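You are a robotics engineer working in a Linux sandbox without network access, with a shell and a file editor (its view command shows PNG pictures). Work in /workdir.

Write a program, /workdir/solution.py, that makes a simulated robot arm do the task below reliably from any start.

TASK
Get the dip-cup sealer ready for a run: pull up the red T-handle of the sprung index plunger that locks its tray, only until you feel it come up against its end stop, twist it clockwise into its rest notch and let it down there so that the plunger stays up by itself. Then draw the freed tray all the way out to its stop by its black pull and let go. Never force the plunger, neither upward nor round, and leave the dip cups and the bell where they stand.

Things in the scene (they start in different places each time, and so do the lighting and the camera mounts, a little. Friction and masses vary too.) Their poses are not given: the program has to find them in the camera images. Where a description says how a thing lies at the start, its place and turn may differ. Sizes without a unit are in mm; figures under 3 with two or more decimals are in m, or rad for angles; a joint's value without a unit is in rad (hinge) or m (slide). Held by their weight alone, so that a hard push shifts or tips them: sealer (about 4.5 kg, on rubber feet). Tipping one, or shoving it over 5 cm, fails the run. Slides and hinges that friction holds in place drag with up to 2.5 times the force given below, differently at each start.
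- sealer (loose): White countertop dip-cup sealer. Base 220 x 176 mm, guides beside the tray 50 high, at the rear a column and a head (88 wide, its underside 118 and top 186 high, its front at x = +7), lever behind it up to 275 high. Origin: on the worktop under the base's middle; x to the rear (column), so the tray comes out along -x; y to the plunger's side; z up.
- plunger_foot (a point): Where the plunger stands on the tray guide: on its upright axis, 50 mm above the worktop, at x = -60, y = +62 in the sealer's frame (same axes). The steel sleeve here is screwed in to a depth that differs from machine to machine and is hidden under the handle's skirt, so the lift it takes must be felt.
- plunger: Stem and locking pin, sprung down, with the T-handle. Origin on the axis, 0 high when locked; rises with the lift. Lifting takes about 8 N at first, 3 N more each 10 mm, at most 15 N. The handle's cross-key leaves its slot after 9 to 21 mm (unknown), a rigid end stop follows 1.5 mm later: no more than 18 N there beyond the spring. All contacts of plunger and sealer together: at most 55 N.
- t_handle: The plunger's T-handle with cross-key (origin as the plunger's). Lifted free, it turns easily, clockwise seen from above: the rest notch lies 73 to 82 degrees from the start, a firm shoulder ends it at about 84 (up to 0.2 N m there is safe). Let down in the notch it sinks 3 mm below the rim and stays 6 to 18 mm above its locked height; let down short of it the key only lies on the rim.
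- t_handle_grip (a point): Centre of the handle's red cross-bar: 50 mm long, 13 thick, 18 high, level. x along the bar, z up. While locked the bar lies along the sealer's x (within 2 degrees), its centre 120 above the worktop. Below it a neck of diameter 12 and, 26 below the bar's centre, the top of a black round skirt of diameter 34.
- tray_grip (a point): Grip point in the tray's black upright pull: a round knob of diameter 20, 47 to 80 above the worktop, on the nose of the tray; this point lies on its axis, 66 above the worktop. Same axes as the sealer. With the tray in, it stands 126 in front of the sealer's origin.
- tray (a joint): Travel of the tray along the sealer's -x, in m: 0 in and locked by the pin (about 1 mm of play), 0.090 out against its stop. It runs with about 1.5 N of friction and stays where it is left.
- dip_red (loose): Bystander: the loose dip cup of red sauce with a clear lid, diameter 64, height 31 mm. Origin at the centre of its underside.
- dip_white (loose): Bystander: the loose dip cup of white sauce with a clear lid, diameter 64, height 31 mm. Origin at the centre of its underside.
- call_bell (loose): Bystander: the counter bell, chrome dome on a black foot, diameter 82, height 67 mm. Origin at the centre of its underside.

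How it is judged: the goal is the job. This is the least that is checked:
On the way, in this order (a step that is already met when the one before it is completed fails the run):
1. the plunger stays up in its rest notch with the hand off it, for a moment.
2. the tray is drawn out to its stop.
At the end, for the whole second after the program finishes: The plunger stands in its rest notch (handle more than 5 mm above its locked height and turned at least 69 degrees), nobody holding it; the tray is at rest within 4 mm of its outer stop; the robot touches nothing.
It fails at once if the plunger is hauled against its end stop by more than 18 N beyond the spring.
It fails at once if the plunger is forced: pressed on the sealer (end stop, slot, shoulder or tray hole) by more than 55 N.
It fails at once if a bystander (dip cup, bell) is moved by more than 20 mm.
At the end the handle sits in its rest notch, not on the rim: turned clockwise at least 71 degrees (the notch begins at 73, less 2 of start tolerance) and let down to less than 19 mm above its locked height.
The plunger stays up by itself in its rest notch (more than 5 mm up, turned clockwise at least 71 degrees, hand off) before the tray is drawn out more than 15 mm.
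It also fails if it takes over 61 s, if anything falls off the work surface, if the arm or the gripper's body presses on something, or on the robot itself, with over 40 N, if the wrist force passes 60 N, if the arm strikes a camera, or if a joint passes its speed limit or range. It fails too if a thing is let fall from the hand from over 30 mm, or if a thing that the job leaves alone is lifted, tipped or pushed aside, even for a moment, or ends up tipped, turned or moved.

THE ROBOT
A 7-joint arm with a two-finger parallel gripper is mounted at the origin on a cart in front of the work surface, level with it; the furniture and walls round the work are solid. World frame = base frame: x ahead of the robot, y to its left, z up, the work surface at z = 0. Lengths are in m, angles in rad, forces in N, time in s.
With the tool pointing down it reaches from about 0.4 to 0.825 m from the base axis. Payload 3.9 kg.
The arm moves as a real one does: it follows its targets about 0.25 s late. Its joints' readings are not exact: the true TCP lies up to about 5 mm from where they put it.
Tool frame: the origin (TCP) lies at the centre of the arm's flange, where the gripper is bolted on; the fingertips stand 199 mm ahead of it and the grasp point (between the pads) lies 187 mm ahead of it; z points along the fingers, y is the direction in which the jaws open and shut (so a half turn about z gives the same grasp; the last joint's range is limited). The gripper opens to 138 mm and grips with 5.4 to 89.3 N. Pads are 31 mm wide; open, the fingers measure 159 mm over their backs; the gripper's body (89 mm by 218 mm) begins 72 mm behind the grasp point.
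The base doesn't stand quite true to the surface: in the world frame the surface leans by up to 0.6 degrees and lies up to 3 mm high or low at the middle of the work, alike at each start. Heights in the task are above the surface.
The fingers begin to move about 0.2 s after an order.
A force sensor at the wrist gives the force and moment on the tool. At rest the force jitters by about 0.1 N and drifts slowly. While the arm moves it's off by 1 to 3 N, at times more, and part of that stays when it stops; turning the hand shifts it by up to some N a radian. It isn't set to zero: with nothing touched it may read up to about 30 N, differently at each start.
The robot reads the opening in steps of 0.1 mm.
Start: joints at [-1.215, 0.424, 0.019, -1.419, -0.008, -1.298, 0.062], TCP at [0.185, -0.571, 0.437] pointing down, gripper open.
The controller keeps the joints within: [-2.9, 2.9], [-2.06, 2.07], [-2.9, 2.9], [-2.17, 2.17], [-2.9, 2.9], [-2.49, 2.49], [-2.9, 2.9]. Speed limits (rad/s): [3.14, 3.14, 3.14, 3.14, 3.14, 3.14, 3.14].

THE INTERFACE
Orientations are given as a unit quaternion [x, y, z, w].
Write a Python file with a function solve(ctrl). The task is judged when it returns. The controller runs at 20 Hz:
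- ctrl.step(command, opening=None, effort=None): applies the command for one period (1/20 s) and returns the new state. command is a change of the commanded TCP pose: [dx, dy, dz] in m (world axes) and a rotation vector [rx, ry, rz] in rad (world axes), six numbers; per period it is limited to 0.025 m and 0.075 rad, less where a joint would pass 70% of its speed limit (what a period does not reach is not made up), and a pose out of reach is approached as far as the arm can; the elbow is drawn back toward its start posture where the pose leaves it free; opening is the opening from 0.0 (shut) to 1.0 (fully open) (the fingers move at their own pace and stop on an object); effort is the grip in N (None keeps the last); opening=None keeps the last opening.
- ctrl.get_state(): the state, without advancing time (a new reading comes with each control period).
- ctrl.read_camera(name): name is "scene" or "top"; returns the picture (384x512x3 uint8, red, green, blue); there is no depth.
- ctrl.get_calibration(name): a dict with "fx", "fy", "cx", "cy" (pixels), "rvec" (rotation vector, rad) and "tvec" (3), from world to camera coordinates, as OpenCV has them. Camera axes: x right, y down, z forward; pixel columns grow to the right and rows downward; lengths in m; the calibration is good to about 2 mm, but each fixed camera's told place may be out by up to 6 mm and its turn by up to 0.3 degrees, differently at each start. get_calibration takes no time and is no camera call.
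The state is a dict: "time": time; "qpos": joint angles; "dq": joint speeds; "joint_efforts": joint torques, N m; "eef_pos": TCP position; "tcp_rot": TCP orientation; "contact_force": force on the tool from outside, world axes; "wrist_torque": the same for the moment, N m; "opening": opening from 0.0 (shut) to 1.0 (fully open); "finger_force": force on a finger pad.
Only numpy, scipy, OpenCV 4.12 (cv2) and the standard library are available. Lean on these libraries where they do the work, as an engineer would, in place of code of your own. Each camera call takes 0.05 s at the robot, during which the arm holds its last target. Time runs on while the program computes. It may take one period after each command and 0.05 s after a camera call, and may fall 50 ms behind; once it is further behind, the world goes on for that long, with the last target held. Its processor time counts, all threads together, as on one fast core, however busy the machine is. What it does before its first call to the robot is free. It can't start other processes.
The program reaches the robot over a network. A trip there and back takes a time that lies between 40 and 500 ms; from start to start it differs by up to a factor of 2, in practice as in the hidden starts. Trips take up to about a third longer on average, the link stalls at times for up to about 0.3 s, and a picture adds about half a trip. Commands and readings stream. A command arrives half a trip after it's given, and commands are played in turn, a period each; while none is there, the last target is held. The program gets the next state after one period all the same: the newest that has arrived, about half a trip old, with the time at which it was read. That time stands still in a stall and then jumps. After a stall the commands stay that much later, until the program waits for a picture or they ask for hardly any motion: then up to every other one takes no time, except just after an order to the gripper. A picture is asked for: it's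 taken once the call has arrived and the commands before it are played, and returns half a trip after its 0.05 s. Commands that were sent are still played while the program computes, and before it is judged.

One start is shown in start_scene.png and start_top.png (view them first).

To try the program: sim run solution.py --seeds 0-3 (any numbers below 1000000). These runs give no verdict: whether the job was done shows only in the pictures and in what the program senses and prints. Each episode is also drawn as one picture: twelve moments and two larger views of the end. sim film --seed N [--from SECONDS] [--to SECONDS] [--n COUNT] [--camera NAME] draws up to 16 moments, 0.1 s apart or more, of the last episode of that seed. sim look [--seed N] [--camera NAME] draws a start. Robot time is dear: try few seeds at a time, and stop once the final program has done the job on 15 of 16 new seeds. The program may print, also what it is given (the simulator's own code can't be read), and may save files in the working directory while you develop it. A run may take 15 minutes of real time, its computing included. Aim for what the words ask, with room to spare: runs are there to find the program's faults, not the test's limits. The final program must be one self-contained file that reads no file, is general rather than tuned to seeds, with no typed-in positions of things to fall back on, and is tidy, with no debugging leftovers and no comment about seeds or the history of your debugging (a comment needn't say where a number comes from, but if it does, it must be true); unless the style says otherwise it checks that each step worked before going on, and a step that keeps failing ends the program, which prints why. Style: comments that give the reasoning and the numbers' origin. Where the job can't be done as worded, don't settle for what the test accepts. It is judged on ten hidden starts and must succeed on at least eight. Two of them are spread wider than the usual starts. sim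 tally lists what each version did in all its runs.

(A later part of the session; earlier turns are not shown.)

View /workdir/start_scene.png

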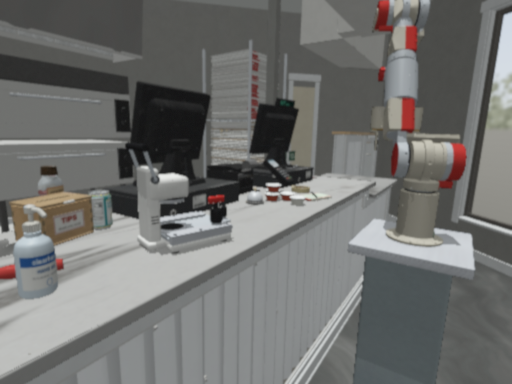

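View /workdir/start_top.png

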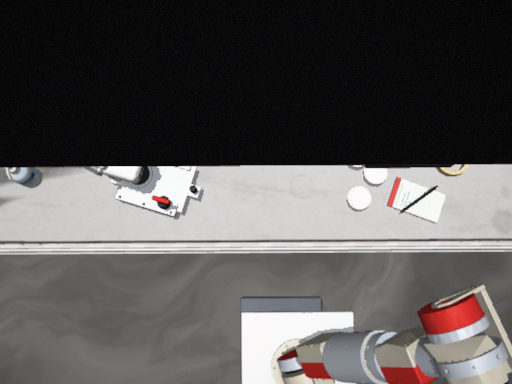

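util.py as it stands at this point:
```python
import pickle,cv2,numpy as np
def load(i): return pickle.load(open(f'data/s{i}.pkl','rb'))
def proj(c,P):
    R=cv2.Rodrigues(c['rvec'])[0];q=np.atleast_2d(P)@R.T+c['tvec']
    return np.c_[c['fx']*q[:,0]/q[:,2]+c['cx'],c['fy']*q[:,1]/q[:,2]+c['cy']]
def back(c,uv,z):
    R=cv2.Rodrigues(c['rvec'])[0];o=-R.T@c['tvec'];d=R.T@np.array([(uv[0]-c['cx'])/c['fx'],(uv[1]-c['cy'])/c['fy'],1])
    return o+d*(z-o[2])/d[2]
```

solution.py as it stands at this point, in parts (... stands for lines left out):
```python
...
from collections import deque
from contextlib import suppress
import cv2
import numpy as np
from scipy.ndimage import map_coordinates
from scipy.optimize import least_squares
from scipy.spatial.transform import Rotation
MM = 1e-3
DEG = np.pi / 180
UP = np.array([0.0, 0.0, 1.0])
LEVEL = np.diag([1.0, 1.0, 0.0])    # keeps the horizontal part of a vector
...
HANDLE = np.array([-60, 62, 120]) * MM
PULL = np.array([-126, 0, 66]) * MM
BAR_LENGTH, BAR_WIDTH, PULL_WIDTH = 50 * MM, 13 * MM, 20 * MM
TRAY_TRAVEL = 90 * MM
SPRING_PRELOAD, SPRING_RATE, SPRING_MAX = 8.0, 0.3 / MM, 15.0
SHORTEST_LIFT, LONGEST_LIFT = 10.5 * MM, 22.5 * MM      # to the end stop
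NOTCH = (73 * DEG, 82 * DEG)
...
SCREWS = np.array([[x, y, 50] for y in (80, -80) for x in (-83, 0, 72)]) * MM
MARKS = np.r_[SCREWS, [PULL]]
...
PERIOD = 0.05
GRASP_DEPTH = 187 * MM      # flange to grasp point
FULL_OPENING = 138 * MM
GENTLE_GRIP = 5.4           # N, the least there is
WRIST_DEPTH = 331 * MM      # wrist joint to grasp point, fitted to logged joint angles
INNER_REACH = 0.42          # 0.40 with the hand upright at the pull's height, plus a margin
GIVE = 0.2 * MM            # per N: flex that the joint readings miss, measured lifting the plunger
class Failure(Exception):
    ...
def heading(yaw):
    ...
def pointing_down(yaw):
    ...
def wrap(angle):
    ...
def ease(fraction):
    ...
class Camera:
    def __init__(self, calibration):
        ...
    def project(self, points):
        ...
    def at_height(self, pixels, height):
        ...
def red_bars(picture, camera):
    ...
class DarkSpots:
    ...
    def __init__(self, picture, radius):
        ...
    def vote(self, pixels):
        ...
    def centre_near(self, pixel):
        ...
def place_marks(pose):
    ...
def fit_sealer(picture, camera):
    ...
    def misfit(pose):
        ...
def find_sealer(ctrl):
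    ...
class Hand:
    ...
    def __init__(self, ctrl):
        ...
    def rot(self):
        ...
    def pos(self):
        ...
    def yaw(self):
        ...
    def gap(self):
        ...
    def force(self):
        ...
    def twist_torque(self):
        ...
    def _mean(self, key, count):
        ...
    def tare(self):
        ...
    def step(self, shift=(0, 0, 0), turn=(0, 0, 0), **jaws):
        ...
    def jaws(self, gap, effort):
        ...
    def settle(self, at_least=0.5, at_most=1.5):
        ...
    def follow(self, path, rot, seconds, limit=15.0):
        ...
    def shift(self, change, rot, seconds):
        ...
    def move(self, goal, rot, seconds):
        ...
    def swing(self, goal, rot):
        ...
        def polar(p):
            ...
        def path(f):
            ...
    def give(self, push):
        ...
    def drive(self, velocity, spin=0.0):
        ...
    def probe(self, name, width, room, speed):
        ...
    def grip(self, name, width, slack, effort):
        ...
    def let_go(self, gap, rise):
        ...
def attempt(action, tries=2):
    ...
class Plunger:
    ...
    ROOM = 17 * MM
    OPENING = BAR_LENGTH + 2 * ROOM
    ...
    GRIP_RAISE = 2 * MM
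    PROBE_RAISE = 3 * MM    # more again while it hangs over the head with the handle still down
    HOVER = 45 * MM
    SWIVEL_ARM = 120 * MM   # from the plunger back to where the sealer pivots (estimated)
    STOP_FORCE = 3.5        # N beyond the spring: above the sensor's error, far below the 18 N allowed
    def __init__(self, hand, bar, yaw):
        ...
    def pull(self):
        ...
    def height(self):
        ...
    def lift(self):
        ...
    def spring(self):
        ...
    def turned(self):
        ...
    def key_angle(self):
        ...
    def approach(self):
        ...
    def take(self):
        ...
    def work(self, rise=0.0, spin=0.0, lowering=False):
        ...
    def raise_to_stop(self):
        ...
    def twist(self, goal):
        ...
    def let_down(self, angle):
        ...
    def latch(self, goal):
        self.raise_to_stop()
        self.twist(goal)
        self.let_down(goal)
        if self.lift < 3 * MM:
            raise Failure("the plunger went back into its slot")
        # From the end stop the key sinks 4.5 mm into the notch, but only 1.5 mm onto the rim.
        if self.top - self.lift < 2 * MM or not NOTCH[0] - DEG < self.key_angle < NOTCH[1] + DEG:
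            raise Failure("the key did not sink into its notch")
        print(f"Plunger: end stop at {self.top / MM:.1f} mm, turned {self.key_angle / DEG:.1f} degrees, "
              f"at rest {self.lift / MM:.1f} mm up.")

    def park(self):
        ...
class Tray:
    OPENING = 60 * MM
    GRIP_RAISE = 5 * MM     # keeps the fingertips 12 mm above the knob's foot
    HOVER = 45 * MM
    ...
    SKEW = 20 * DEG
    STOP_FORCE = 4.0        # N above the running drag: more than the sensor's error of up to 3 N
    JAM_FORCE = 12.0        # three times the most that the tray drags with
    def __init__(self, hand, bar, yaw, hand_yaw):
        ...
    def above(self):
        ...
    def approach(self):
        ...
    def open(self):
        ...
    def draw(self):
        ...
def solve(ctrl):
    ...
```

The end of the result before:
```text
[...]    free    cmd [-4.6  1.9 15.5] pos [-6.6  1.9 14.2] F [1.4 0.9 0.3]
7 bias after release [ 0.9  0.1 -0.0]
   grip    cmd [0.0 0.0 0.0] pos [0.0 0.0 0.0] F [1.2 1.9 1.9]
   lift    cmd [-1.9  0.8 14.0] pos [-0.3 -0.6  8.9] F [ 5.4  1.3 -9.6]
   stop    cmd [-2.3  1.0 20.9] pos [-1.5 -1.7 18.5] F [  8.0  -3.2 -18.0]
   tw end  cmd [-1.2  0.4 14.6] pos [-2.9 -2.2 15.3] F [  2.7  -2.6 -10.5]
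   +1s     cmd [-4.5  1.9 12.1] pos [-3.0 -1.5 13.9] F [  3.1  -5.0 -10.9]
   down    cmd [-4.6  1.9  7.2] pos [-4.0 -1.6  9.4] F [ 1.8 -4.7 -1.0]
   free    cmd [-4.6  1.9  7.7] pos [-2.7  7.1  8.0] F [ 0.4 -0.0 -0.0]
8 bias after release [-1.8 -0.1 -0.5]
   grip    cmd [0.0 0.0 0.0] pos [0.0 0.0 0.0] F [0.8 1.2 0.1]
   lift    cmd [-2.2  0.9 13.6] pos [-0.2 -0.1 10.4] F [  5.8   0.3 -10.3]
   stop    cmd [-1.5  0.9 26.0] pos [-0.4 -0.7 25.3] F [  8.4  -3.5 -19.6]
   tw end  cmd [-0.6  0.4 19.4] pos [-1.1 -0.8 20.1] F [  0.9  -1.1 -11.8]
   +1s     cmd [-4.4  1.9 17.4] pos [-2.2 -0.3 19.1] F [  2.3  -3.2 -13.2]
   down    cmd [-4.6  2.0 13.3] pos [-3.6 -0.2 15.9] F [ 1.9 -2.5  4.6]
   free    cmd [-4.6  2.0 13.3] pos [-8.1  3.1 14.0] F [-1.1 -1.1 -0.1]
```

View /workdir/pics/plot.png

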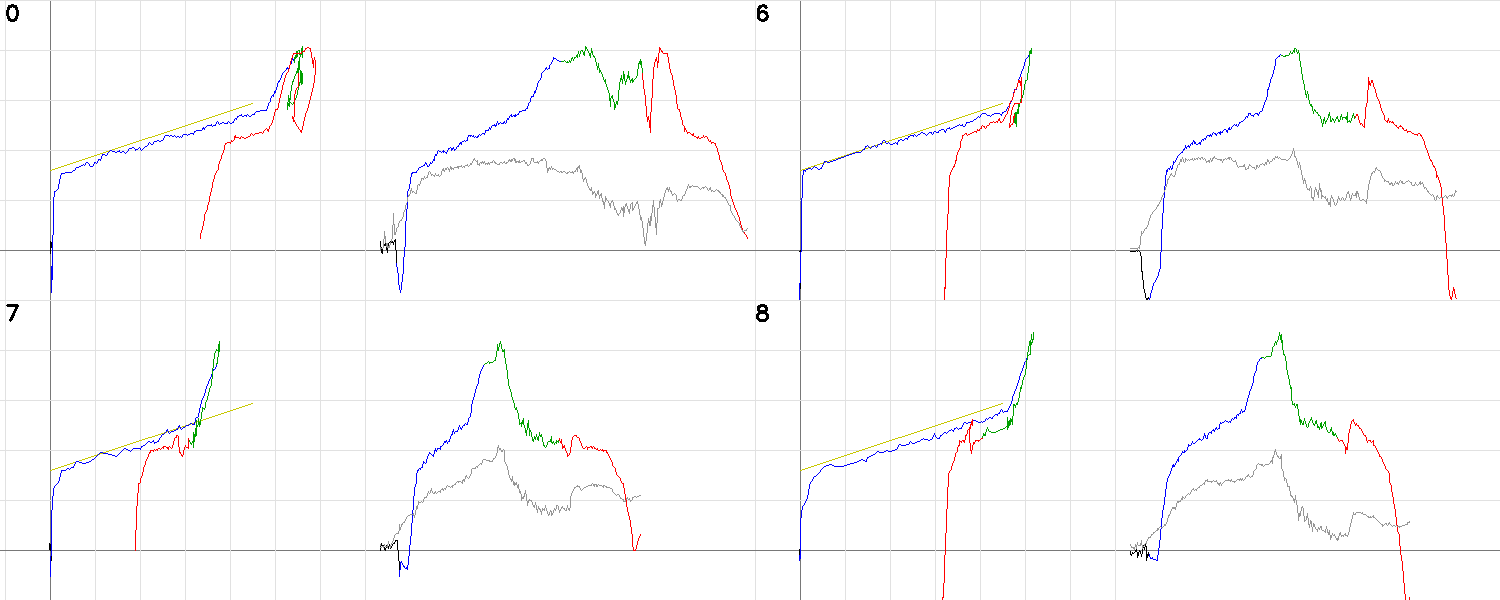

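```bash
cd /workdir; sed -i 's/self.top - self.lift < 2 \* MM/self.top - self.lift < 2.5 * MM/' solution.py; python3 - <<'E'
from solution import *
from util import load
cam=Camera(load(6)['top_cal']);T=[]
for s in range(20,80):
    im=cv2.imread(f'data/look{s}.png');p=im[...,::-1].astype(np.float32)
    try: bar,yaw=fit_sealer(p,cam)
    except Failure as f: print(s,f);continue
    x,y=cam.project(bar).astype(int);c=cv2.resize(im[y-45:y+20,x-55:x+45],None,fx=1.5,fy=1.5,interpolation=cv2.INTER_CUBIC)
    for u in cam.project(place_marks([bar[0],bar[1],yaw])): cv2.circle(c,tuple(((u-[x-55,y-45]+.5)*1.5).astype(int).tolist()),4,(0,200,0))
    cv2.putText(c,str(s),(2,95),0,.4,(255,0,0));T.append(c)
while len(T)%10:T.append(T[0]*0)
cv2.imwrite('pics/d.png',np.vstack([np.hstack(T[i:i+10]) for i in range(0,len(T),10)]))
E
sed -n '/moving$/,$p' solution.py; awk 'length>110' solution.py
```

View /workdir/pics/d.png

```text
# ---------------------------------------------------------------- moving

class Hand:
    """The gripper, placed by its grasp point.

    All moves are relative: the controller's own target is not told, and the sticky joints rest up
    to 9 mm from it, so each move starts from the pose that was read.
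    """

    def __init__(self, ctrl):
        self.ctrl = ctrl
        self.state = ctrl.get_state()
        self.fresh = True
        self.readings = deque([self.state], maxlen=6)
        self.tare()

    @property
    def rot(self):
        return Rotation.from_quat(self.state["tcp_rot"])

    @property
    def pos(self):
        return self.state["eef_pos"] + self.rot.apply(GRASP_DEPTH * UP)

    @property
    def yaw(self):
        x, y, _ = self.rot.apply([1, 0, 0])
        return np.arctan2(y, x)

    @property
    def gap(self):
        return self.state["opening"] * FULL_OPENING

    @property
    def force(self):
        return self._mean("contact_force", 3) - self.zero_force

    @property
    def twist_torque(self):
        return self._mean("wrist_torque", 3)[2] - self.zero_torque

    def _mean(self, key, count):
        return np.mean([reading[key] for reading in list(self.readings)[-count:]], axis=0)

    def tare(self):
        self.zero_force = self._mean("contact_force", 6)
        self.zero_torque = self._mean("wrist_torque", 6)[2]

    def step(self, shift=(0, 0, 0), turn=(0, 0, 0), **jaws):
        state = self.ctrl.step(np.r_[shift, turn], **jaws)
        self.fresh = state["time"] > self.state["time"]     # false while the link stalls
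        self.state = state
        if self.fresh:
            self.readings.append(state)

    def jaws(self, gap, effort):
        self.step(opening=gap / FULL_OPENING, effort=effort)

    def settle(self, at_least=0.5, at_most=1.5):
        """Wait until the last six readings lie within 1 mm, so that the orders sent have played out."""
        for tick in range(round(at_most / PERIOD)):
            self.step()
            spread = np.ptp([reading["eef_pos"] for reading in self.readings], axis=0).max()
            if tick * PERIOD >= at_least and self.fresh and spread < 1 * MM:
                return

    def follow(self, path, rot, seconds, limit=15.0):
        """Take the grasp point along path(0..1) while turning to `rot`; back off if it meets something."""
        start = self.rot
        turn = (rot * start.inv()).as_rotvec()
        fractions = ease(np.linspace(0, 1, round(seconds / PERIOD) + 1))
        flange = [path(f) - (Rotation.from_rotvec(f * turn) * start).apply(GRASP_DEPTH * UP) for f in fractions]
        steps = list(zip(np.diff(flange, axis=0), np.outer(np.diff(fractions), turn)))
        unloaded = self.force
        for done, (shift, spin) in enumerate(steps):
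            if np.linalg.norm(self.force - unloaded) > limit:
                for back_shift, back_spin in steps[:done][::-1]:
                    self.step(-back_shift, -back_spin)
                self.settle()
                raise Failure("the hand met something on its way")
            self.step(shift, spin)

    def shift(self, change, rot, seconds):
        self.follow(lambda f: f * change, rot, seconds)

    def move(self, goal, rot, seconds):
        self.tare()
        self.shift(goal - self.pos, rot, seconds)
        self.settle()

    def swing(self, goal, rot):
        """Go round the base to `goal`, drawing in early to clear the tills and coming down late."""
        def polar(p):
            return np.array([np.hypot(p[0], p[1]), np.arctan2(p[1], p[0]), p[2]])

        start, change = polar(self.pos), polar(goal) - polar(self.pos)

        def path(f):
            radius, bearing, height = start + change * [ease(2 * f), f, ease(3 * f - 2)]
            return np.array([radius * np.cos(bearing), radius * np.sin(bearing), height])

        turn = (rot * self.rot.inv()).magnitude()
        # Easing peaks at 1.5 times these mean rates: within the controller's 0.5 m/s and 1.5 rad/s.
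        self.follow(path, rot, max(1.5, abs(change[1]) / 0.5, turn / 0.6), limit=25.0)
        self.settle()

    def give(self, push):
        """The velocity with which to give way to an unwanted force.

        0.6 mm/s per N against 2 N/mm keeps the loop stable at the longest delay. Forces under 1 N
        are sensor error.
        """
        size = np.linalg.norm(push)
        return np.clip(0.6 * (size - 1.0), 0, 6) * MM * push / max(size, 1.0)

    def drive(self, velocity, spin=0.0):
        """One period of motion in contact; during a stall the hand waits instead of running on blind."""
        while not self.fresh:
            self.step()
        self.step(velocity * PERIOD, spin * UP * PERIOD)

    def probe(self, name, width, room, speed):
        """Creep the jaws in from `room` on each side of a thing; returns the shift that centres them.

        The gap at the first touch tells how far off centre the hand is, the wrist force to which side.
        Also returns where the hand stood at the touch, before it was bent aside.
        """
        self.tare()
        across = self.rot.apply([0, 1, 0])
        gap = width + 2 * room
        for _ in range(round((2 * room / speed + 1.5) / PERIOD)):
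            before, free_gap = self.pos, self.gap
            gap = max(gap - speed * PERIOD * self.fresh, width - 3 * MM)
            self.jaws(gap, GENTLE_GRIP)
            if self.state["finger_force"] > 0.3:
                break
        else:
            raise Failure(f"the fingers did not find the {name}")
        off_centre = max((free_gap + self.gap) / 2 - width, 0) / 2
        # Reopen at once; the orders still on their way press just enough to show the side.
        self.jaws(width + 2 * room, GENTLE_GRIP)
        side = 0.0
        for _ in range(5):
            self.step()
            side += self.force @ across
        return np.sign(side) * off_centre * across, before

    def grip(self, name, width, slack, effort):
        """Shut softly, centre on the thing by giving way to it, and only then grip firmly."""
        self.jaws(0.0, GENTLE_GRIP)
        calm = 0
        for _ in range(round(2.0 / PERIOD)):
            self.drive(self.give(LEVEL @ self.force))
            holding = self.state["finger_force"] > 3 and -2 * MM < self.gap - width < slack
            calm = calm + 1 if holding and np.linalg.norm(LEVEL @ self.force) < 5 else 0
            if calm >= 3 or self.gap < width / 2:
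                break
        if not holding:
            raise Failure(f"the jaws did not shut on the {name} (opening {self.gap / MM:.1f} mm)")
        self.jaws(0.0, effort)
        for _ in range(round(0.3 / PERIOD)):
            self.step()

    def let_go(self, gap, rise):
        """Open, wait until the jaws are seen to be open, and withdraw along the fingers."""
        self.jaws(gap, 20.0)
        for _ in range(round(3.0 / PERIOD)):
            self.step()
            if self.gap > gap - 3 * MM:
                return self.move(self.pos - self.rot.apply(rise * UP), self.rot, 0.8)
        raise Failure("the jaws did not open")


def attempt(action, tries=2):
    """Repeat a step that failed; the last failure ends the program."""
    for _ in range(tries - 1):
        try:
            return action()
        except Failure as failure:
            print(f"Trying again: {failure}")
    return action()


# ---------------------------------------------------------------- the plunger

class Plunger:
    # On each side of the bar, for the error of camera and arm. More would bring a finger to the head.
    ROOM = 17 * MM
    OPENING = BAR_LENGTH + 2 * ROOM
    # Gripping 2 mm high keeps the gripper's body (72 mm up) 14 mm or more above the 186 mm head
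    # once the handle is turned; the fingertips still reach the bar's lower edge.
    GRIP_RAISE = 2 * MM
    PROBE_RAISE = 3 * MM    # more again while it hangs over the head with the handle still down
    HOVER = 45 * MM
    SWIVEL_ARM = 120 * MM   # from the plunger back to where the sealer pivots (estimated)
    STOP_FORCE = 3.5        # N beyond the spring: above the sensor's error, far below the 18 N allowed

    def __init__(self, hand, bar, yaw):
        self.hand, self.yaw = hand, yaw
        self.grip_at = bar + self.GRIP_RAISE * UP
        # Of the two equal grasps take the one nearer the last joint's middle (hand's x pointing outward).
        outward = np.arctan2(bar[1], bar[0])
        self.hand_yaw = yaw if abs(wrap(yaw - NOTCH[0] / 2 - outward)) < np.pi / 2 else yaw + np.pi
        self.side_on, self.end_on = pointing_down(self.hand_yaw), pointing_down(self.hand_yaw - np.pi / 2)
        self.forward = heading(yaw).apply([-0.92, 0.39, 0])     # from the column toward the plunger
        self.brace = 0.0        # how far the hand is drawn that way
        self.given = np.zeros(3)    # how far it has given way
        self.locked_at = None   # the hand's place on the locked handle
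        self.top = 0.0          # the lift at the end stop

    @property
    def pull(self):
        return -self.hand.force[2]

    @property
    def height(self):
        """The hand's true height: what the joints say, less the flex under the pull."""
        return self.hand.pos[2] - GIVE * max(self.pull, 0)

    @property
    def lift(self):
        return self.height - self.locked_at[2]

    @property
    def spring(self):
        return min(SPRING_PRELOAD + SPRING_RATE * max(self.lift, 0), SPRING_MAX)

    @property
    def turned(self):
        """Clockwise from the sealer's x axis as it was seen; the flat pads keep the bar square to the hand."""
        return wrap(self.hand_yaw - self.hand.yaw)

    @property
    def key_angle(self):
        """The turn on the sealer itself: a hand that strays sideways swivels the sealer with it."""
        strayed = (self.hand.pos - self.locked_at) @ heading(self.yaw).apply([0, 1, 0])
        return self.turned - strayed / self.SWIVEL_ARM

    def approach(self):
        self.hand.jaws(self.OPENING, 20.0)
        self.hand.swing(self.grip_at + self.HOVER * UP, self.end_on)

    def take(self):
        """Find the bar's middle by touch, first between its ends, then between its sides, and grip it.

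        The sealer swivels on its rear feet under a few N sideways. Twisting a bar held 9 mm off
        its middle swung it by about 5 degrees (measured), half the notch's width.
        """
        hand = self.hand
        hand.move(self.grip_at + self.PROBE_RAISE * UP, self.end_on, 1.4)
        try:
            if np.linalg.norm(hand.force) > 6 or np.linalg.norm(hand.pos - self.grip_at) > 10 * MM:
                raise Failure("the fingers did not get down beside the handle")
            lengthwise, stood = hand.probe("handle", BAR_LENGTH, self.ROOM, 24 * MM)
            middle = LEVEL @ (stood + lengthwise) + self.grip_at[2] * UP
            # The bar's 52 mm diagonal fits between the open jaws, so the hand can turn round it.
            hand.shift(middle - stood, self.side_on, 1.7)
            hand.settle(at_least=0.6, at_most=0.9)
            sideways, stood = hand.probe("handle", BAR_WIDTH, self.ROOM - 2 * MM, 18 * MM)
            across = self.side_on.apply([0, 1, 0])
            drift = stood - middle
            hand.shift(sideways - drift + across * (drift @ across), self.side_on, 0.5)
            # Nearly the full grip: the pads must carry the spring and help to keep the sealer level.
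            hand.grip("handle", BAR_WIDTH, 2 * MM, 85.0)
        except Failure:
            hand.let_go(self.OPENING, self.HOVER)
            raise
        self.locked_at = np.r_[hand.pos[:2], self.height]

    def work(self, rise=0.0, spin=0.0, lowering=False):
        """One period on the handle, rising at `rise` and turning at `spin`.

        A straight pull of about 9 N on the handle already rocks the sealer back on its rear feet,
        and a level one of about 8 N then slides it (both measured). So the hand draws forward by
        up to 3 mm as it lifts, which aims the force nearer to the middle of the feet. Otherwise it
        holds its place, to keep the sealer from swivelling, and gives way only to more than 6 N.
        """
        if abs(self.hand.gap - BAR_WIDTH) > 2 * MM:
            raise Failure("the handle slipped in the jaws")
        push = LEVEL @ self.hand.force
        giving = self.hand.give(push * (1 - 6 / max(np.linalg.norm(push), 6)))
        brace = np.clip(0.4 * (self.pull - 4), 0, 3) * MM
        if lowering:
            # When the twist ends, the arm's joints reverse and push about 5 mm rearward (measured).
            # That is ordered away here, together with what was given on the way up.
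            brace = 5 * MM
            giving -= 2.5 * self.given
        bracing = 4 * (brace - self.brace)
        self.brace += bracing * PERIOD
        self.given += giving * PERIOD
        self.hand.drive(rise * UP + bracing * self.forward + giving, spin)

    def raise_to_stop(self):
        """Lift until the force climbs clear of the spring's line and stays there for 0.4 s."""
        # With the arm's flex under the spring, the first 12 mm of orders cannot reach the stop.
        quick = 12 * MM if self.lift < 3 * MM else 0.0
        felt = 0
        for _ in range(round(14.0 / PERIOD)):
            beyond = self.pull - self.spring
            if beyond < 1.0:
                self.top = self.lift
            high_enough = self.lift > SHORTEST_LIFT - 3 * MM
            felt = felt + 1 if high_enough and beyond > self.STOP_FORCE - (1.0 if felt else 0.0) else 0
            if felt * PERIOD >= 0.4:
                return
            if beyond > 2.5 * self.STOP_FORCE and not high_enough:
                raise Failure(f"the plunger jammed after {self.lift / MM:.0f} mm")
            if self.lift > LONGEST_LIFT + 8 * MM:
                break
            if felt:
                # Takes back the orders still on their way and unwinds the sticky joints, which
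                # swallow about 4 mm of orders on reversing, so the key stays clear.
                speed = -5 * MM
            elif beyond > self.STOP_FORCE / 2:
                speed = 2 * MM
            else:
                speed = 8 * MM if quick > 0 else 4 * MM
            quick -= speed * PERIOD
            self.work(speed)
        raise Failure("no end stop was felt on lifting the plunger")

    def twist(self, goal):
        """Turn to `goal`, slowly at both ends, where the key could meet its slot or the shoulder."""
        hand = self.hand
        start = last = self.turned
        free_torque, spring = hand.twist_torque, self.spring
        # 20 degrees a second on average leaves time to correct the pull on the way.
        ticks = round(max(abs(goal - start) / (20 * DEG), 1.0) / PERIOD)
        # The orders end with up to 1.2 s of standing still, for the arm to catch up.
        orders = start + (goal - start) * ease(np.arange(ticks + round(1.2 / PERIOD)) / ticks)
        for ordered, following in zip(orders, orders[1:]):
            # The sensor's zero wanders as the hand turns (measured: about 0.01 N m a degree),
            # so only a steeper rise is resistance. 0.2 N m of that is the most that is safe.
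            drift = 0.02 * abs(self.turned - last) / DEG
            free_torque += np.clip(hand.twist_torque - free_torque, -drift, drift)
            last = self.turned
            if abs(hand.twist_torque - free_torque) > 0.12:
                # Take back the orders still on their way, and two degrees more.
                for _ in range(8):
                    hand.step(turn=(ordered - last + 2 * DEG) / 8 * UP)
                hand.settle(at_least=1.0)
                break
            if abs(last - goal) < 1.5 * DEG:
                break
            # Setting off, the arm's joints reverse one by one and raise the hand by about 2 mm
            # (measured), which is ordered away here. Once the key is over the rim the hand only
            # carries the spring, so that such wobbles do not haul at the end stop.
            sink = 2 * MM * np.diff(np.clip([ordered, following], 1 * DEG, 7 * DEG))[0] / (6 * DEG)
            wanted = spring + (2.0 if last < 4 * DEG else -1.5)
            self.work(hand.give((wanted - self.pull) * UP)[2] - sink / PERIOD, (ordered - following) / PERIOD)
        if self.turned < NOTCH[0]:
            raise Failure(f"the handle would not turn past {self.turned / DEG:.0f} degrees")

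    def let_down(self, angle):
        """Lower until the sealer carries most of the spring's load, keeping the key at `angle`."""
        for _ in range(round(12.0 / PERIOD)):
            if self.pull < SPRING_PRELOAD / 2:
                # The landing is hard, so take back the orders that are still on their way.
                for _ in range(4):
                    self.work(3 * MM, lowering=True)
                return self.hand.settle(at_least=0.4)
            landing_due = self.top - 7 * MM < self.lift < self.top - 1 * MM
            # 0.8 of the error a second is slow enough for the longest delay.
            spin = np.clip(0.8 * (self.key_angle - angle), -3 * DEG, 3 * DEG)
            self.work(-2 * MM if landing_due else -3.5 * MM, spin, lowering=True)
        raise Failure("the plunger did not come to rest on being let down")

    def latch(self, goal):
        self.raise_to_stop()
        self.twist(goal)
        self.let_down(goal)
        if self.lift < 3 * MM:
            raise Failure("the plunger went back into its slot")
        # From the end stop the key sinks 4.5 mm into the notch, but only 1.5 mm onto the rim.
        if self.top - self.lift < 2.5 * MM or not NOTCH[0] - DEG < self.key_angle < NOTCH[1] + DEG:
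            raise Failure("the key did not sink into its notch")
        print(f"Plunger: end stop at {self.top / MM:.1f} mm, turned {self.key_angle / DEG:.1f} degrees, "
              f"at rest {self.lift / MM:.1f} mm up.")

    def park(self):
        """Latch the plunger and take the hand off it; returns the bar's locked place as the arm felt it."""
        # Aim at the notch's middle; a second try goes a little further round.
        goals = iter(np.mean(NOTCH) + np.array([0, 2]) * DEG)
        try:
            attempt(lambda: self.latch(next(goals)))
            return LEVEL @ self.hand.pos + HANDLE[2] * UP
        except Failure:
            with suppress(Failure):     # rather than let the spring snap it down
                self.let_down(self.key_angle)
            raise
        finally:
            self.hand.let_go(40 * MM, 40 * MM)


# ---------------------------------------------------------------- the tray

class Tray:
    OPENING = 60 * MM
    GRIP_RAISE = 5 * MM     # keeps the fingertips 12 mm above the knob's foot
    HOVER = 45 * MM
    # The gripper's body comes down to the raised bar's height. Turning it by 20 degrees widens the
    # room between the two from 10 to 28 mm.
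    SKEW = 20 * DEG
    STOP_FORCE = 4.0        # N above the running drag: more than the sensor's error of up to 3 N
    JAM_FORCE = 12.0        # three times the most that the tray drags with

    def __init__(self, hand, bar, yaw, hand_yaw):
        self.hand = hand
        self.out = heading(yaw).apply([-1, 0, 0])
        self.start = bar + heading(yaw).apply(PULL - HANDLE) + self.GRIP_RAISE * UP
        self.drawn = 0.0
        # If the draw passes too near the base for an upright hand, lean the wrist outward.
        along = np.clip(-self.start @ self.out, 0, TRAY_TRAVEL + 10 * MM)
        nearest = LEVEL @ (self.start + along * self.out)
        radius = np.linalg.norm(nearest)
        self.lean = np.arcsin(np.clip((INNER_REACH - radius) / WRIST_DEPTH, 0, 0.4))
        self.rot = (Rotation.from_rotvec(self.lean * np.cross(UP, nearest / radius))
                    * pointing_down(hand_yaw + self.SKEW))

    def above(self):
        return self.start + self.drawn * self.out - self.rot.apply(self.HOVER * UP)

    def approach(self):
        """Cross over at the present height, above the handle, and only then come down."""
        hand = self.hand
        hand.jaws(self.OPENING, 20.0)
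        start, change = hand.pos, self.above() - hand.pos
        hand.follow(lambda f: start + change * [ease(1.5 * f), ease(1.5 * f), ease(2 * f - 1)], self.rot, 2.2)
        hand.settle()

    def open(self):
        hand = self.hand
        hand.move(self.start + self.drawn * self.out, self.rot, 1.2)
        try:
            if np.linalg.norm(hand.force) > 6:
                raise Failure("the fingers did not get down beside the pull")
            hand.tare()
            # Leaning pads meet the knob at its edges and so stay further apart.
            hand.grip("pull", PULL_WIDTH, 3 * MM + 30 * MM * np.sin(self.lean), 25.0)
            self.draw()
        finally:
            hand.let_go(self.OPENING, self.HOVER)

    def draw(self):
        hand = self.hand
        across = LEVEL - np.outer(self.out, self.out) + np.outer(UP, UP)
        origin = hand.pos @ self.out + GIVE * (hand.force @ self.out) - self.drawn
        ordered, speed, running = self.drawn, 0.0, []
        for _ in range(round(14.0 / PERIOD)):
            drag = -hand.force @ self.out
            self.drawn = hand.pos @ self.out - GIVE * drag - origin
            if hand.gap < PULL_WIDTH - 3 * MM:
                raise Failure("the pull slipped out of the jaws")
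            # The hand's travel tells the tray's only to within about 5 mm, so the stop must be felt.
            if self.drawn < TRAY_TRAVEL - 10 * MM:
                running.append(drag)
            elif drag > max(np.median(running or [0.0]), 2.0) + self.STOP_FORCE:
                print(f"Tray: stop felt after {self.drawn / MM:.1f} mm.")
                return
            if drag > self.JAM_FORCE:
                for _ in range(round(2.0 / PERIOD)):
                    hand.drive(hand.give(hand.force))
                raise Failure(f"the tray stuck after {self.drawn / MM:.0f} mm")
            if self.drawn > TRAY_TRAVEL + 15 * MM:
                break
            # Creep until the tray is seen to run free, and again where its stop is due.
            wanted = 7 * MM if self.drawn < 2 * MM else np.clip(2.5 * (TRAY_TRAVEL + 2 * MM - ordered), 4 * MM, 30 * MM)
            speed = min(wanted, speed + 3 * MM)
            ordered += speed * PERIOD
            hand.drive(speed * self.out + hand.give(across @ hand.force))
        raise Failure("no stop was felt on drawing the tray")


def solve(ctrl):
    try:
        bar, yaw = attempt(lambda: find_sealer(ctrl), tries=3)
        hand = Hand(ctrl)
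        plunger = Plunger(hand, bar, yaw)
        attempt(plunger.approach)
        attempt(plunger.take)
        tray = Tray(hand, plunger.park(), yaw, plunger.hand_yaw)
        attempt(tray.approach)
        attempt(tray.open)
        print("The plunger rests in its notch and the tray is out.")
    except Failure as failure:
        print(f"Stopped: {failure}")
        flange = [path(f) - (Rotation.from_rotvec(f * turn) * start).apply(GRASP_DEPTH * UP) for f in fractions]
        """Clockwise from the sealer's x axis as it was seen; the flat pads keep the bar square to the hand."""
            wanted = 7 * MM if self.drawn < 2 * MM else np.clip(2.5 * (TRAY_TRAVEL + 2 * MM - ordered), 4 * MM, 30 * MM)
```

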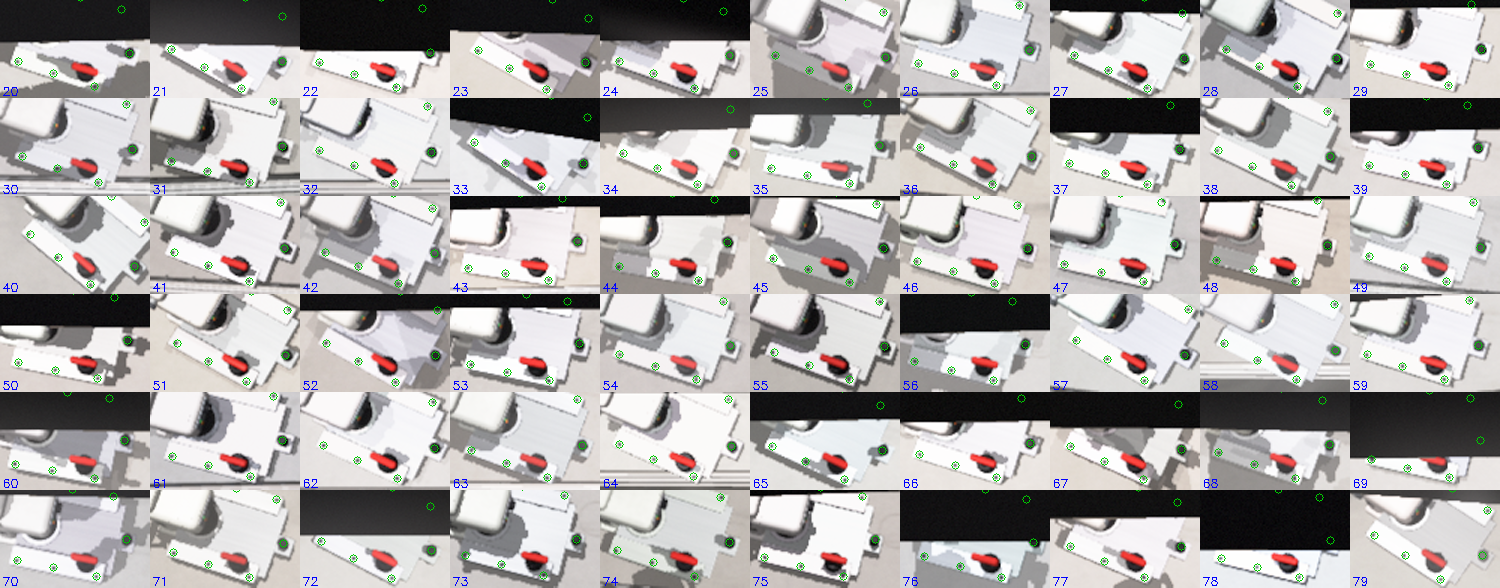

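```bash
cd /workdir; python3 - <<'E'
s=open('solution.py').read()
def rep(a,b):
    global s
    assert s.count(a)==1,a
    s=s.replace(a,b)
rep("        flange = [path(f) - (Rotation.from_rotvec(f * turn) * start).apply(GRASP_DEPTH * UP) for f in fractions]",
    "        flange = [path(f) - (Rotation.from_rotvec(f * turn) * start).apply(GRASP_DEPTH * UP)\n                  for f in fractions]")
rep("Clockwise from the sealer's x axis as it was seen; the flat pads keep the bar square to the hand.","Clockwise from the sealer's x axis as first seen; the pads keep the bar square to the hand.")
rep('''            wanted = 7 * MM if self.drawn < 2 * MM else np.clip(2.5 * (TRAY_TRAVEL + 2 * MM - ordered), 4 * MM, 30 * MM)
''','''            to_go = TRAY_TRAVEL + 2 * MM - ordered
            wanted = 7 * MM if self.drawn < 2 * MM else np.clip(2.5 * to_go, 4 * MM, 30 * MM)
''')
rep('''under a few N sideways. Twisting a bar held 9 mm off
        its middle swung it by about 5 degrees (measured), half the notch's width.''','''under a few N sideways. Twisting a bar held 9 mm off
        its middle would swing it by 9 mm / SWIVEL_ARM, over 4 degrees: half the notch's width.''')
rep('''        self.brace = 0.0        # how far the hand is drawn that way
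        self.given = np.zeros(3)    # how far it has given way
        self.locked_at = None   # the hand's place on the locked handle
        self.top = 0.0          # the lift at the end stop''','''        self.brace = 0.0            # how far the hand is drawn that way
        self.given = np.zeros(3)    # how far it has given way
        self.locked_at = None       # the hand's place on the locked handle
        self.top = 0.0              # the lift at the end stop''')
rep('''            lengthwise, stood = hand.probe(''','''            # Each finger runs on for about 0.6 s after a touch. Sideways, where the sealer swivels,
            # 9 mm/s a finger keeps that to about the 5 mm by which the wrist bends first.
            lengthwise, stood = hand.probe(''')
rep('''            drift = stood - middle
''','''            drift = stood - middle      # its parts along the bar and upward are taken out as well
''')
rep('''        if self.lift < 3 * MM:
            raise''','''        if self.lift < 3 * MM:      # the notch holds it at least 6 mm up
            raise''')
rep('''    def above(self):
        return self.start + self.drawn * self.out - self.rot.apply(self.HOVER * UP)

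''','')
rep("start, change = hand.pos, self.above() - hand.pos","start = hand.pos\n        change = self.start - self.rot.apply(self.HOVER * UP) - start")
rep('''    def open(self):
''','''    def open(self):
        """Grip the pull, draw the tray to its stop and let go; a second try starts where the first ended."""
''')
open('solution.py','w').write(s)
E
awk 'length>110' solution.py; sim run solution.py --seeds 100-107 | grep -v printed: | sed 's/(forces smoothed.*limit)//' | tee final1.txt
cat > ends.py <<'E'
import sys,re,cv2,numpy as np
T=[]
for sd,f in re.findall(r'seed (\d+) drawn, picture: (\S+)',open(sys.argv[1]).read()):
    im=cv2.imread(f);top=im[675+170:675+330,130:400];sc=im[675+180:675+340,600+160:600+430]
    c=cv2.resize(np.hstack([top,sc]),None,fx=1.45,fy=1.45,interpolation=cv2.INTER_CUBIC);c=((c/255.)**.7*255).astype('uint8');cv2.putText(c,sd,(5,20),0,.7,(0,255,0),2);T.append(c)
cv2.imwrite('pics/ends.png',np.vstack([np.hstack(T[i:i+2]) for i in range(0,len(T),2)]))
E
python3 ends.py final1.txt
```

View /workdir/pics/ends.png

```text
seed 100: ran (51.94 s)
  peaks : {'wrist_N': 25.58, 'joint_speed': 0.42}
    Plunger: end stop at 22.6 mm, turned 77.7 degrees, at rest 17.3 mm up.
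    Tray: stop felt after 88.7 mm.
    The plunger rests in its notch and the tray is out.
seed 101: ran (43.2 s)
  peaks : {'wrist_N': 21.47, 'joint_speed': 0.43}
    Plunger: end stop at 11.5 mm, turned 77.1 degrees, at rest 6.1 mm up.
    Tray: stop felt after 88.3 mm.
    The plunger rests in its notch and the tray is out.
seed 102: ran (48.37 s)
  peaks : {'wrist_N': 24.71, 'joint_speed': 0.45}
    Plunger: end stop at 18.5 mm, turned 77.5 degrees, at rest 13.9 mm up.
    Tray: stop felt after 89.1 mm.
    The plunger rests in its notch and the tray is out.
seed 103: ran (50.62 s, 0.05 s of it while the program computed)
  peaks : {'wrist_N': 24.56, 'joint_speed': 0.42}
    Plunger: end stop at 22.2 mm, turned 77.6 degrees, at rest 16.3 mm up.
    Tray: stop felt after 89.2 mm.
    The plunger rests in its notch and the tray is out.
seed 104: ran (46.66 s)
  peaks : {'wrist_N': 23.59, 'joint_speed': 0.42}
    Plunger: end stop at 16.4 mm, turned 77.4 degrees, at rest 11.4 mm up.
    Tray: stop felt after 89.0 mm.
    The plunger rests in its notch and the tray is out.
seed 105: ran (51.24 s)
  peaks : {'wrist_N': 25.77, 'joint_speed': 0.42}
    Plunger: end stop at 15.6 mm, turned 77.5 degrees, at rest 10.5 mm up.
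    Tray: stop felt after 88.8 mm.
    The plunger rests in its notch and the tray is out.
seed 106: ran (46.13 s)
  peaks : {'wrist_N': 24.59, 'joint_speed': 0.42}
    Plunger: end stop at 21.8 mm, turned 77.5 degrees, at rest 16.8 mm up.
    Tray: stop felt after 89.0 mm.
    The plunger rests in its notch and the tray is out.
seed 107: ran (49.22 s)
  peaks : {'wrist_N': 24.32, 'joint_speed': 0.42}
    Plunger: end stop at 16.3 mm, turned 77.5 degrees, at rest 11.6 mm up.
    Tray: stop felt after 89.4 mm.
    The plunger rests in its notch and the tray is out.
seed 100 drawn, picture: /workdir/pics/film_55_100.png
seed 101 drawn, picture: /workdir/pics/film_55_101.png
seed 102 drawn, picture: /workdir/pics/film_55_102.png
seed 103 drawn, picture: /workdir/pics/film_55_103.png
seed 104 drawn, picture: /workdir/pics/film_55_104.png
seed 105 drawn, picture: /workdir/pics/film_55_105.png
seed 106 drawn, picture: /workdir/pics/film_55_106.png
seed 107 drawn, picture: /workdir/pics/film_55_107.png
8 run
```

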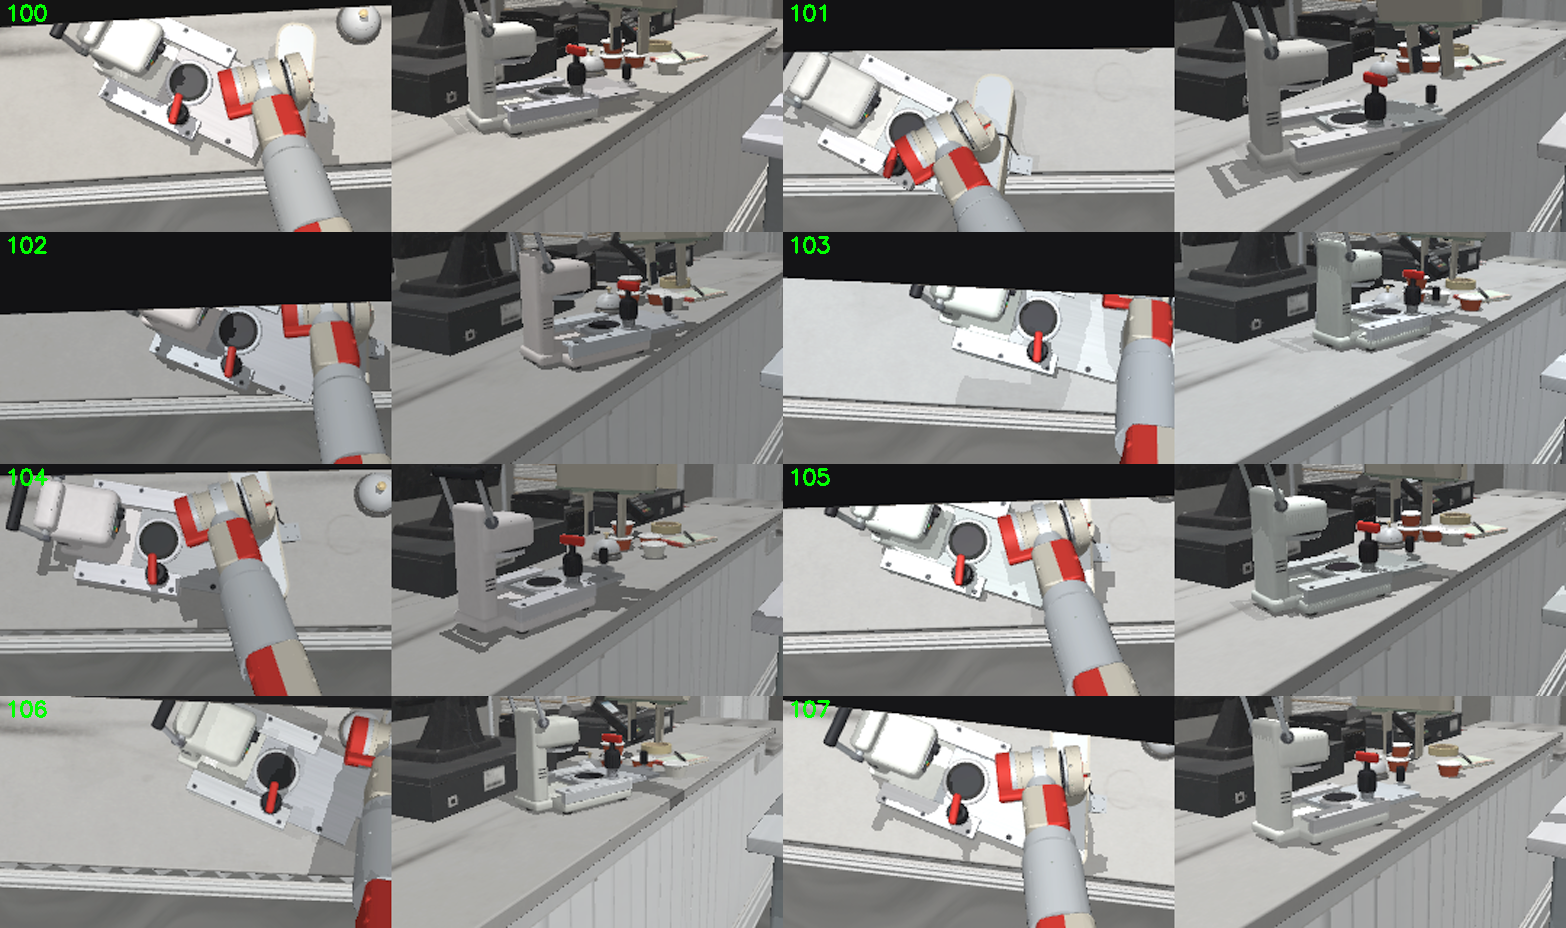

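```bash
cd /workdir; sim run solution.py --seeds 108-115 | grep -v printed: | sed 's/(forces smoothed.*limit)//' | tee final2.txt | grep -v drawn; python3 ends.py final2.txt; python3 - <<'E'
import re,subprocess,cv2,numpy as np
t=open('final1.txt').read()+open('final2.txt').read();T=[]
for sd,d in re.findall(r'seed (\d+): ran \(([\d.]+) s',t):
    f=subprocess.run(f'sim film --seed {sd} --from 0 --to {d} --n 2 --camera scene',shell=True,capture_output=True,text=True).stdout.split()[-1]
    im=cv2.imread(f);a,b=im[180:290,230:420],im[180:290,830:1020]
    c=cv2.resize(np.hstack([b,np.clip(128+2*(b.astype(int)-a),0,255).astype('uint8')]),None,fx=1.35,fy=1.35,interpolation=cv2.INTER_CUBIC);cv2.putText(c,sd,(3,15),0,.5,(0,255,0),2);T.append(c)
while len(T)%3:T.append(T[0]*0)
cv2.imwrite('pics/d.png',np.vstack([np.hstack(T[i:i+3]) for i in range(0,len(T),3)]))
E
sim tally | tail -20
```

View /workdir/pics/ends.png

View /workdir/pics/d.png

```text
seed 108: ran (46.15 s)
  peaks : {'wrist_N': 23.07, 'joint_speed': 0.42}
    Plunger: end stop at 13.1 mm, turned 77.7 degrees, at rest 8.4 mm up.
    Tray: stop felt after 89.0 mm.
    The plunger rests in its notch and the tray is out.
seed 109: ran (44.09 s)
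  peaks : {'wrist_N': 22.97, 'joint_speed': 0.45}
    Plunger: end stop at 11.5 mm, turned 77.5 degrees, at rest 6.6 mm up.
    Tray: stop felt after 89.0 mm.
    The plunger rests in its notch and the tray is out.
seed 110: ran (43.57 s, 0.05 s of it while the program computed)
  peaks : {'wrist_N': 24.5, 'joint_speed': 0.4}
    Plunger: end stop at 13.1 mm, turned 77.3 degrees, at rest 8.1 mm up.
    Tray: stop felt after 88.0 mm.
    The plunger rests in its notch and the tray is out.
seed 111: ran (48.82 s)
  peaks : {'wrist_N': 24.78, 'joint_speed': 0.45}
    Plunger: end stop at 19.8 mm, turned 77.5 degrees, at rest 14.9 mm up.
    Tray: stop felt after 88.8 mm.
    The plunger rests in its notch and the tray is out.
seed 112: ran (42.51 s)
  peaks : {'wrist_N': 23.33, 'joint_speed': 0.43}
    Plunger: end stop at 10.5 mm, turned 77.5 degrees, at rest 5.4 mm up.
    Tray: stop felt after 88.6 mm.
    The plunger rests in its notch and the tray is out.
seed 113: ran (44.25 s)
  peaks : {'wrist_N': 23.57, 'joint_speed': 0.43}
    Plunger: end stop at 15.6 mm, turned 77.6 degrees, at rest 11.2 mm up.
    Tray: stop felt after 88.9 mm.
    The plunger rests in its notch and the tray is out.
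seed 114: ran (48.16 s)
  peaks : {'wrist_N': 24.88, 'joint_speed': 0.42}
    Plunger: end stop at 18.6 mm, turned 77.6 degrees, at rest 13.6 mm up.
    Tray: stop felt after 88.6 mm.
    The plunger rests in its notch and the tray is out.
seed 115: ran (43.83 s, 0.05 s of it while the program computed)
  peaks : {'wrist_N': 22.96, 'joint_speed': 0.42}
    Plunger: end stop at 10.3 mm, turned 77.7 degrees, at rest 5.3 mm up.
    Tray: stop felt after 89.1 mm.
    The plunger rests in its notch and the tray is out.
8 run
versions 1-3: 15 runs
version 4, test.py: 1 runs, on seeds 5; peak wrist force 23 N, highest fall 0 mm, largest shift of a thing to be left alone 0 mm
version 5, test.py: 1 runs, on seeds 5; peak wrist force 21 N, highest fall 0 mm, largest shift of a thing to be left alone 0 mm
version 6, test.py: 4 runs, on seeds 0-3; peak wrist force 28 N, highest fall 0 mm, largest shift of a thing to be left alone 0 mm
version 7, test.py: 2 runs, on seeds 0,3; peak wrist force 23 N, highest fall 0 mm, largest shift of a thing to be left alone 0 mm
version 8, test.py: 4 runs, on seeds 0-3; peak wrist force 26 N, highest fall 0 mm, largest shift of a thing to be left alone 0 mm
version 9, test.py: 4 runs, on seeds 1,9,11,13; peak wrist force 24 N, highest fall 0 mm, largest shift of a thing to be left alone 0 mm
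version 10, test.py: 3 runs, on seeds 0-1,11; peak wrist force 25 N, highest fall 0 mm, largest shift of a thing to be left alone 0 mm
version 11, test.py: 1 runs, on seeds 0; peak wrist force 24 N, highest fall 0 mm, largest shift of a thing to be left alone 0 mm
version 12, test.py: 4 runs, on seeds 0,4-5,10; peak wrist force 25 N, highest fall 0 mm, largest shift of a thing to be left alone 0 mm
version 13, test.py: 4 runs, on seeds 0,2,6,12; peak wrist force 25 N, highest fall 0 mm, largest shift of a thing to be left alone 0 mm
version 14, test.py: 4 runs, on seeds 0,6-8; peak wrist force 26 N, highest fall 0 mm, largest shift of a thing to be left alone 0 mm
version 15, solution.py as it stands: 16 runs, on seeds 100-115; peak wrist force 26 N, highest fall 0 mm, largest shift of a thing to be left alone 0 mm
```

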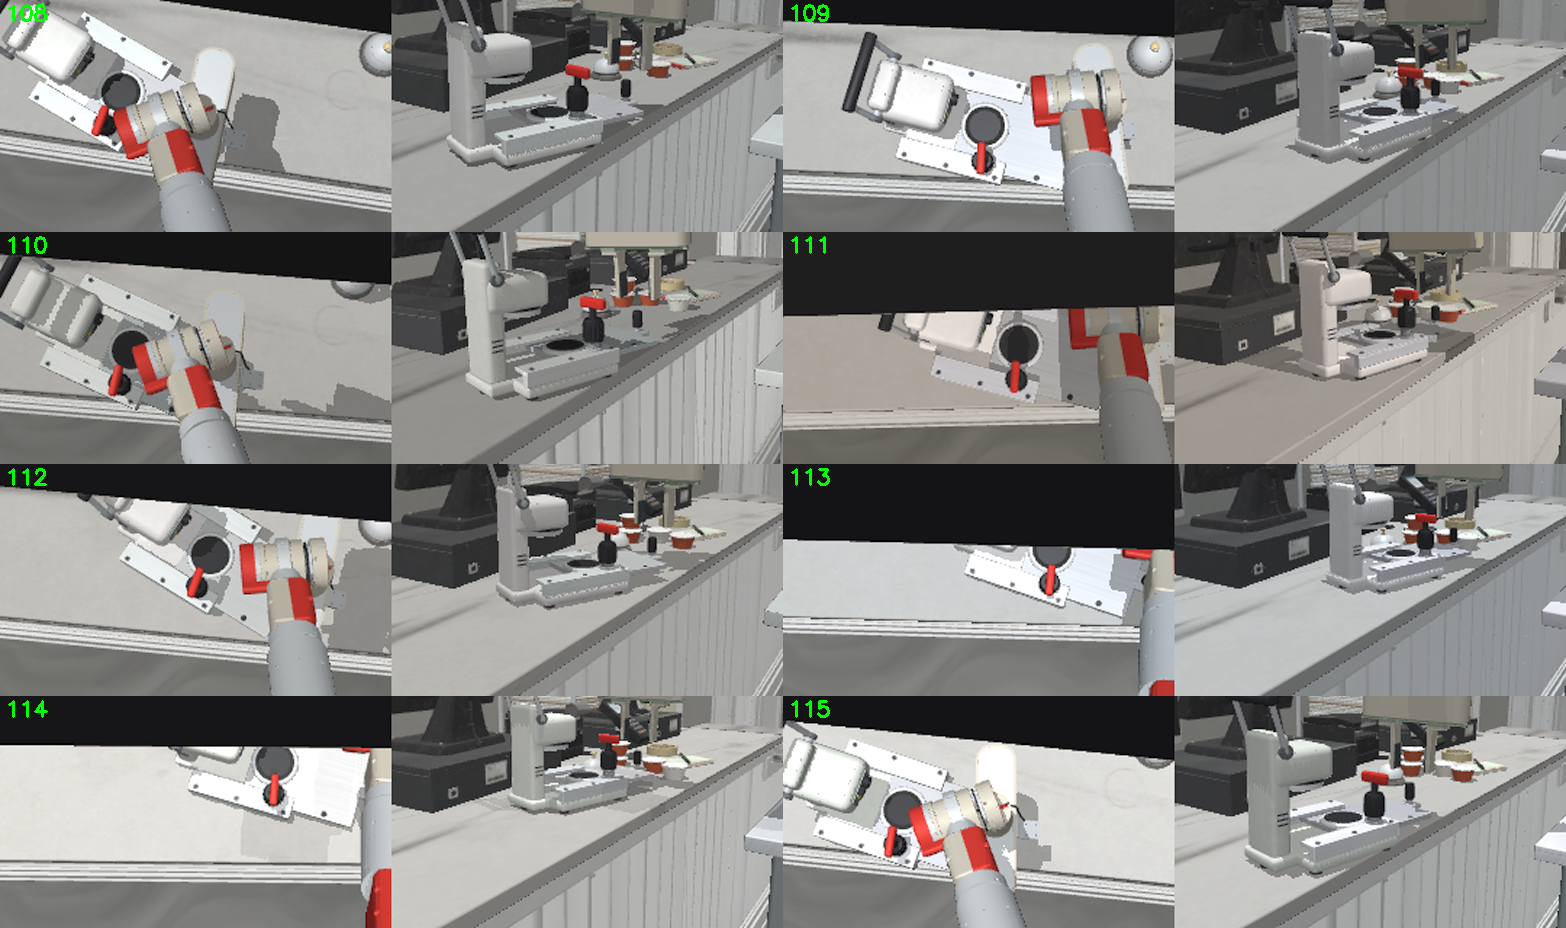

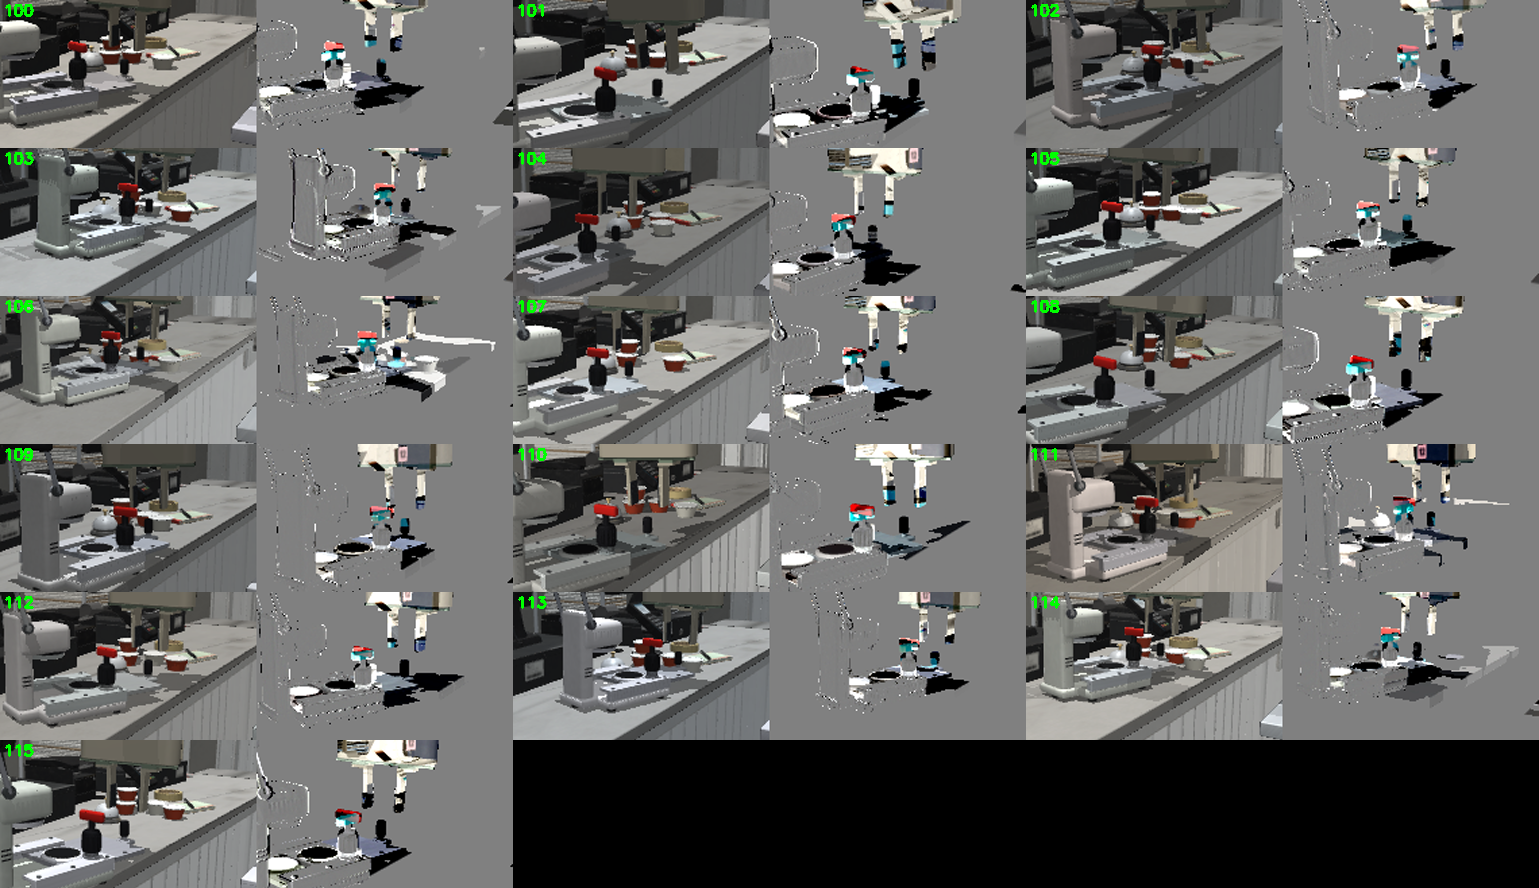

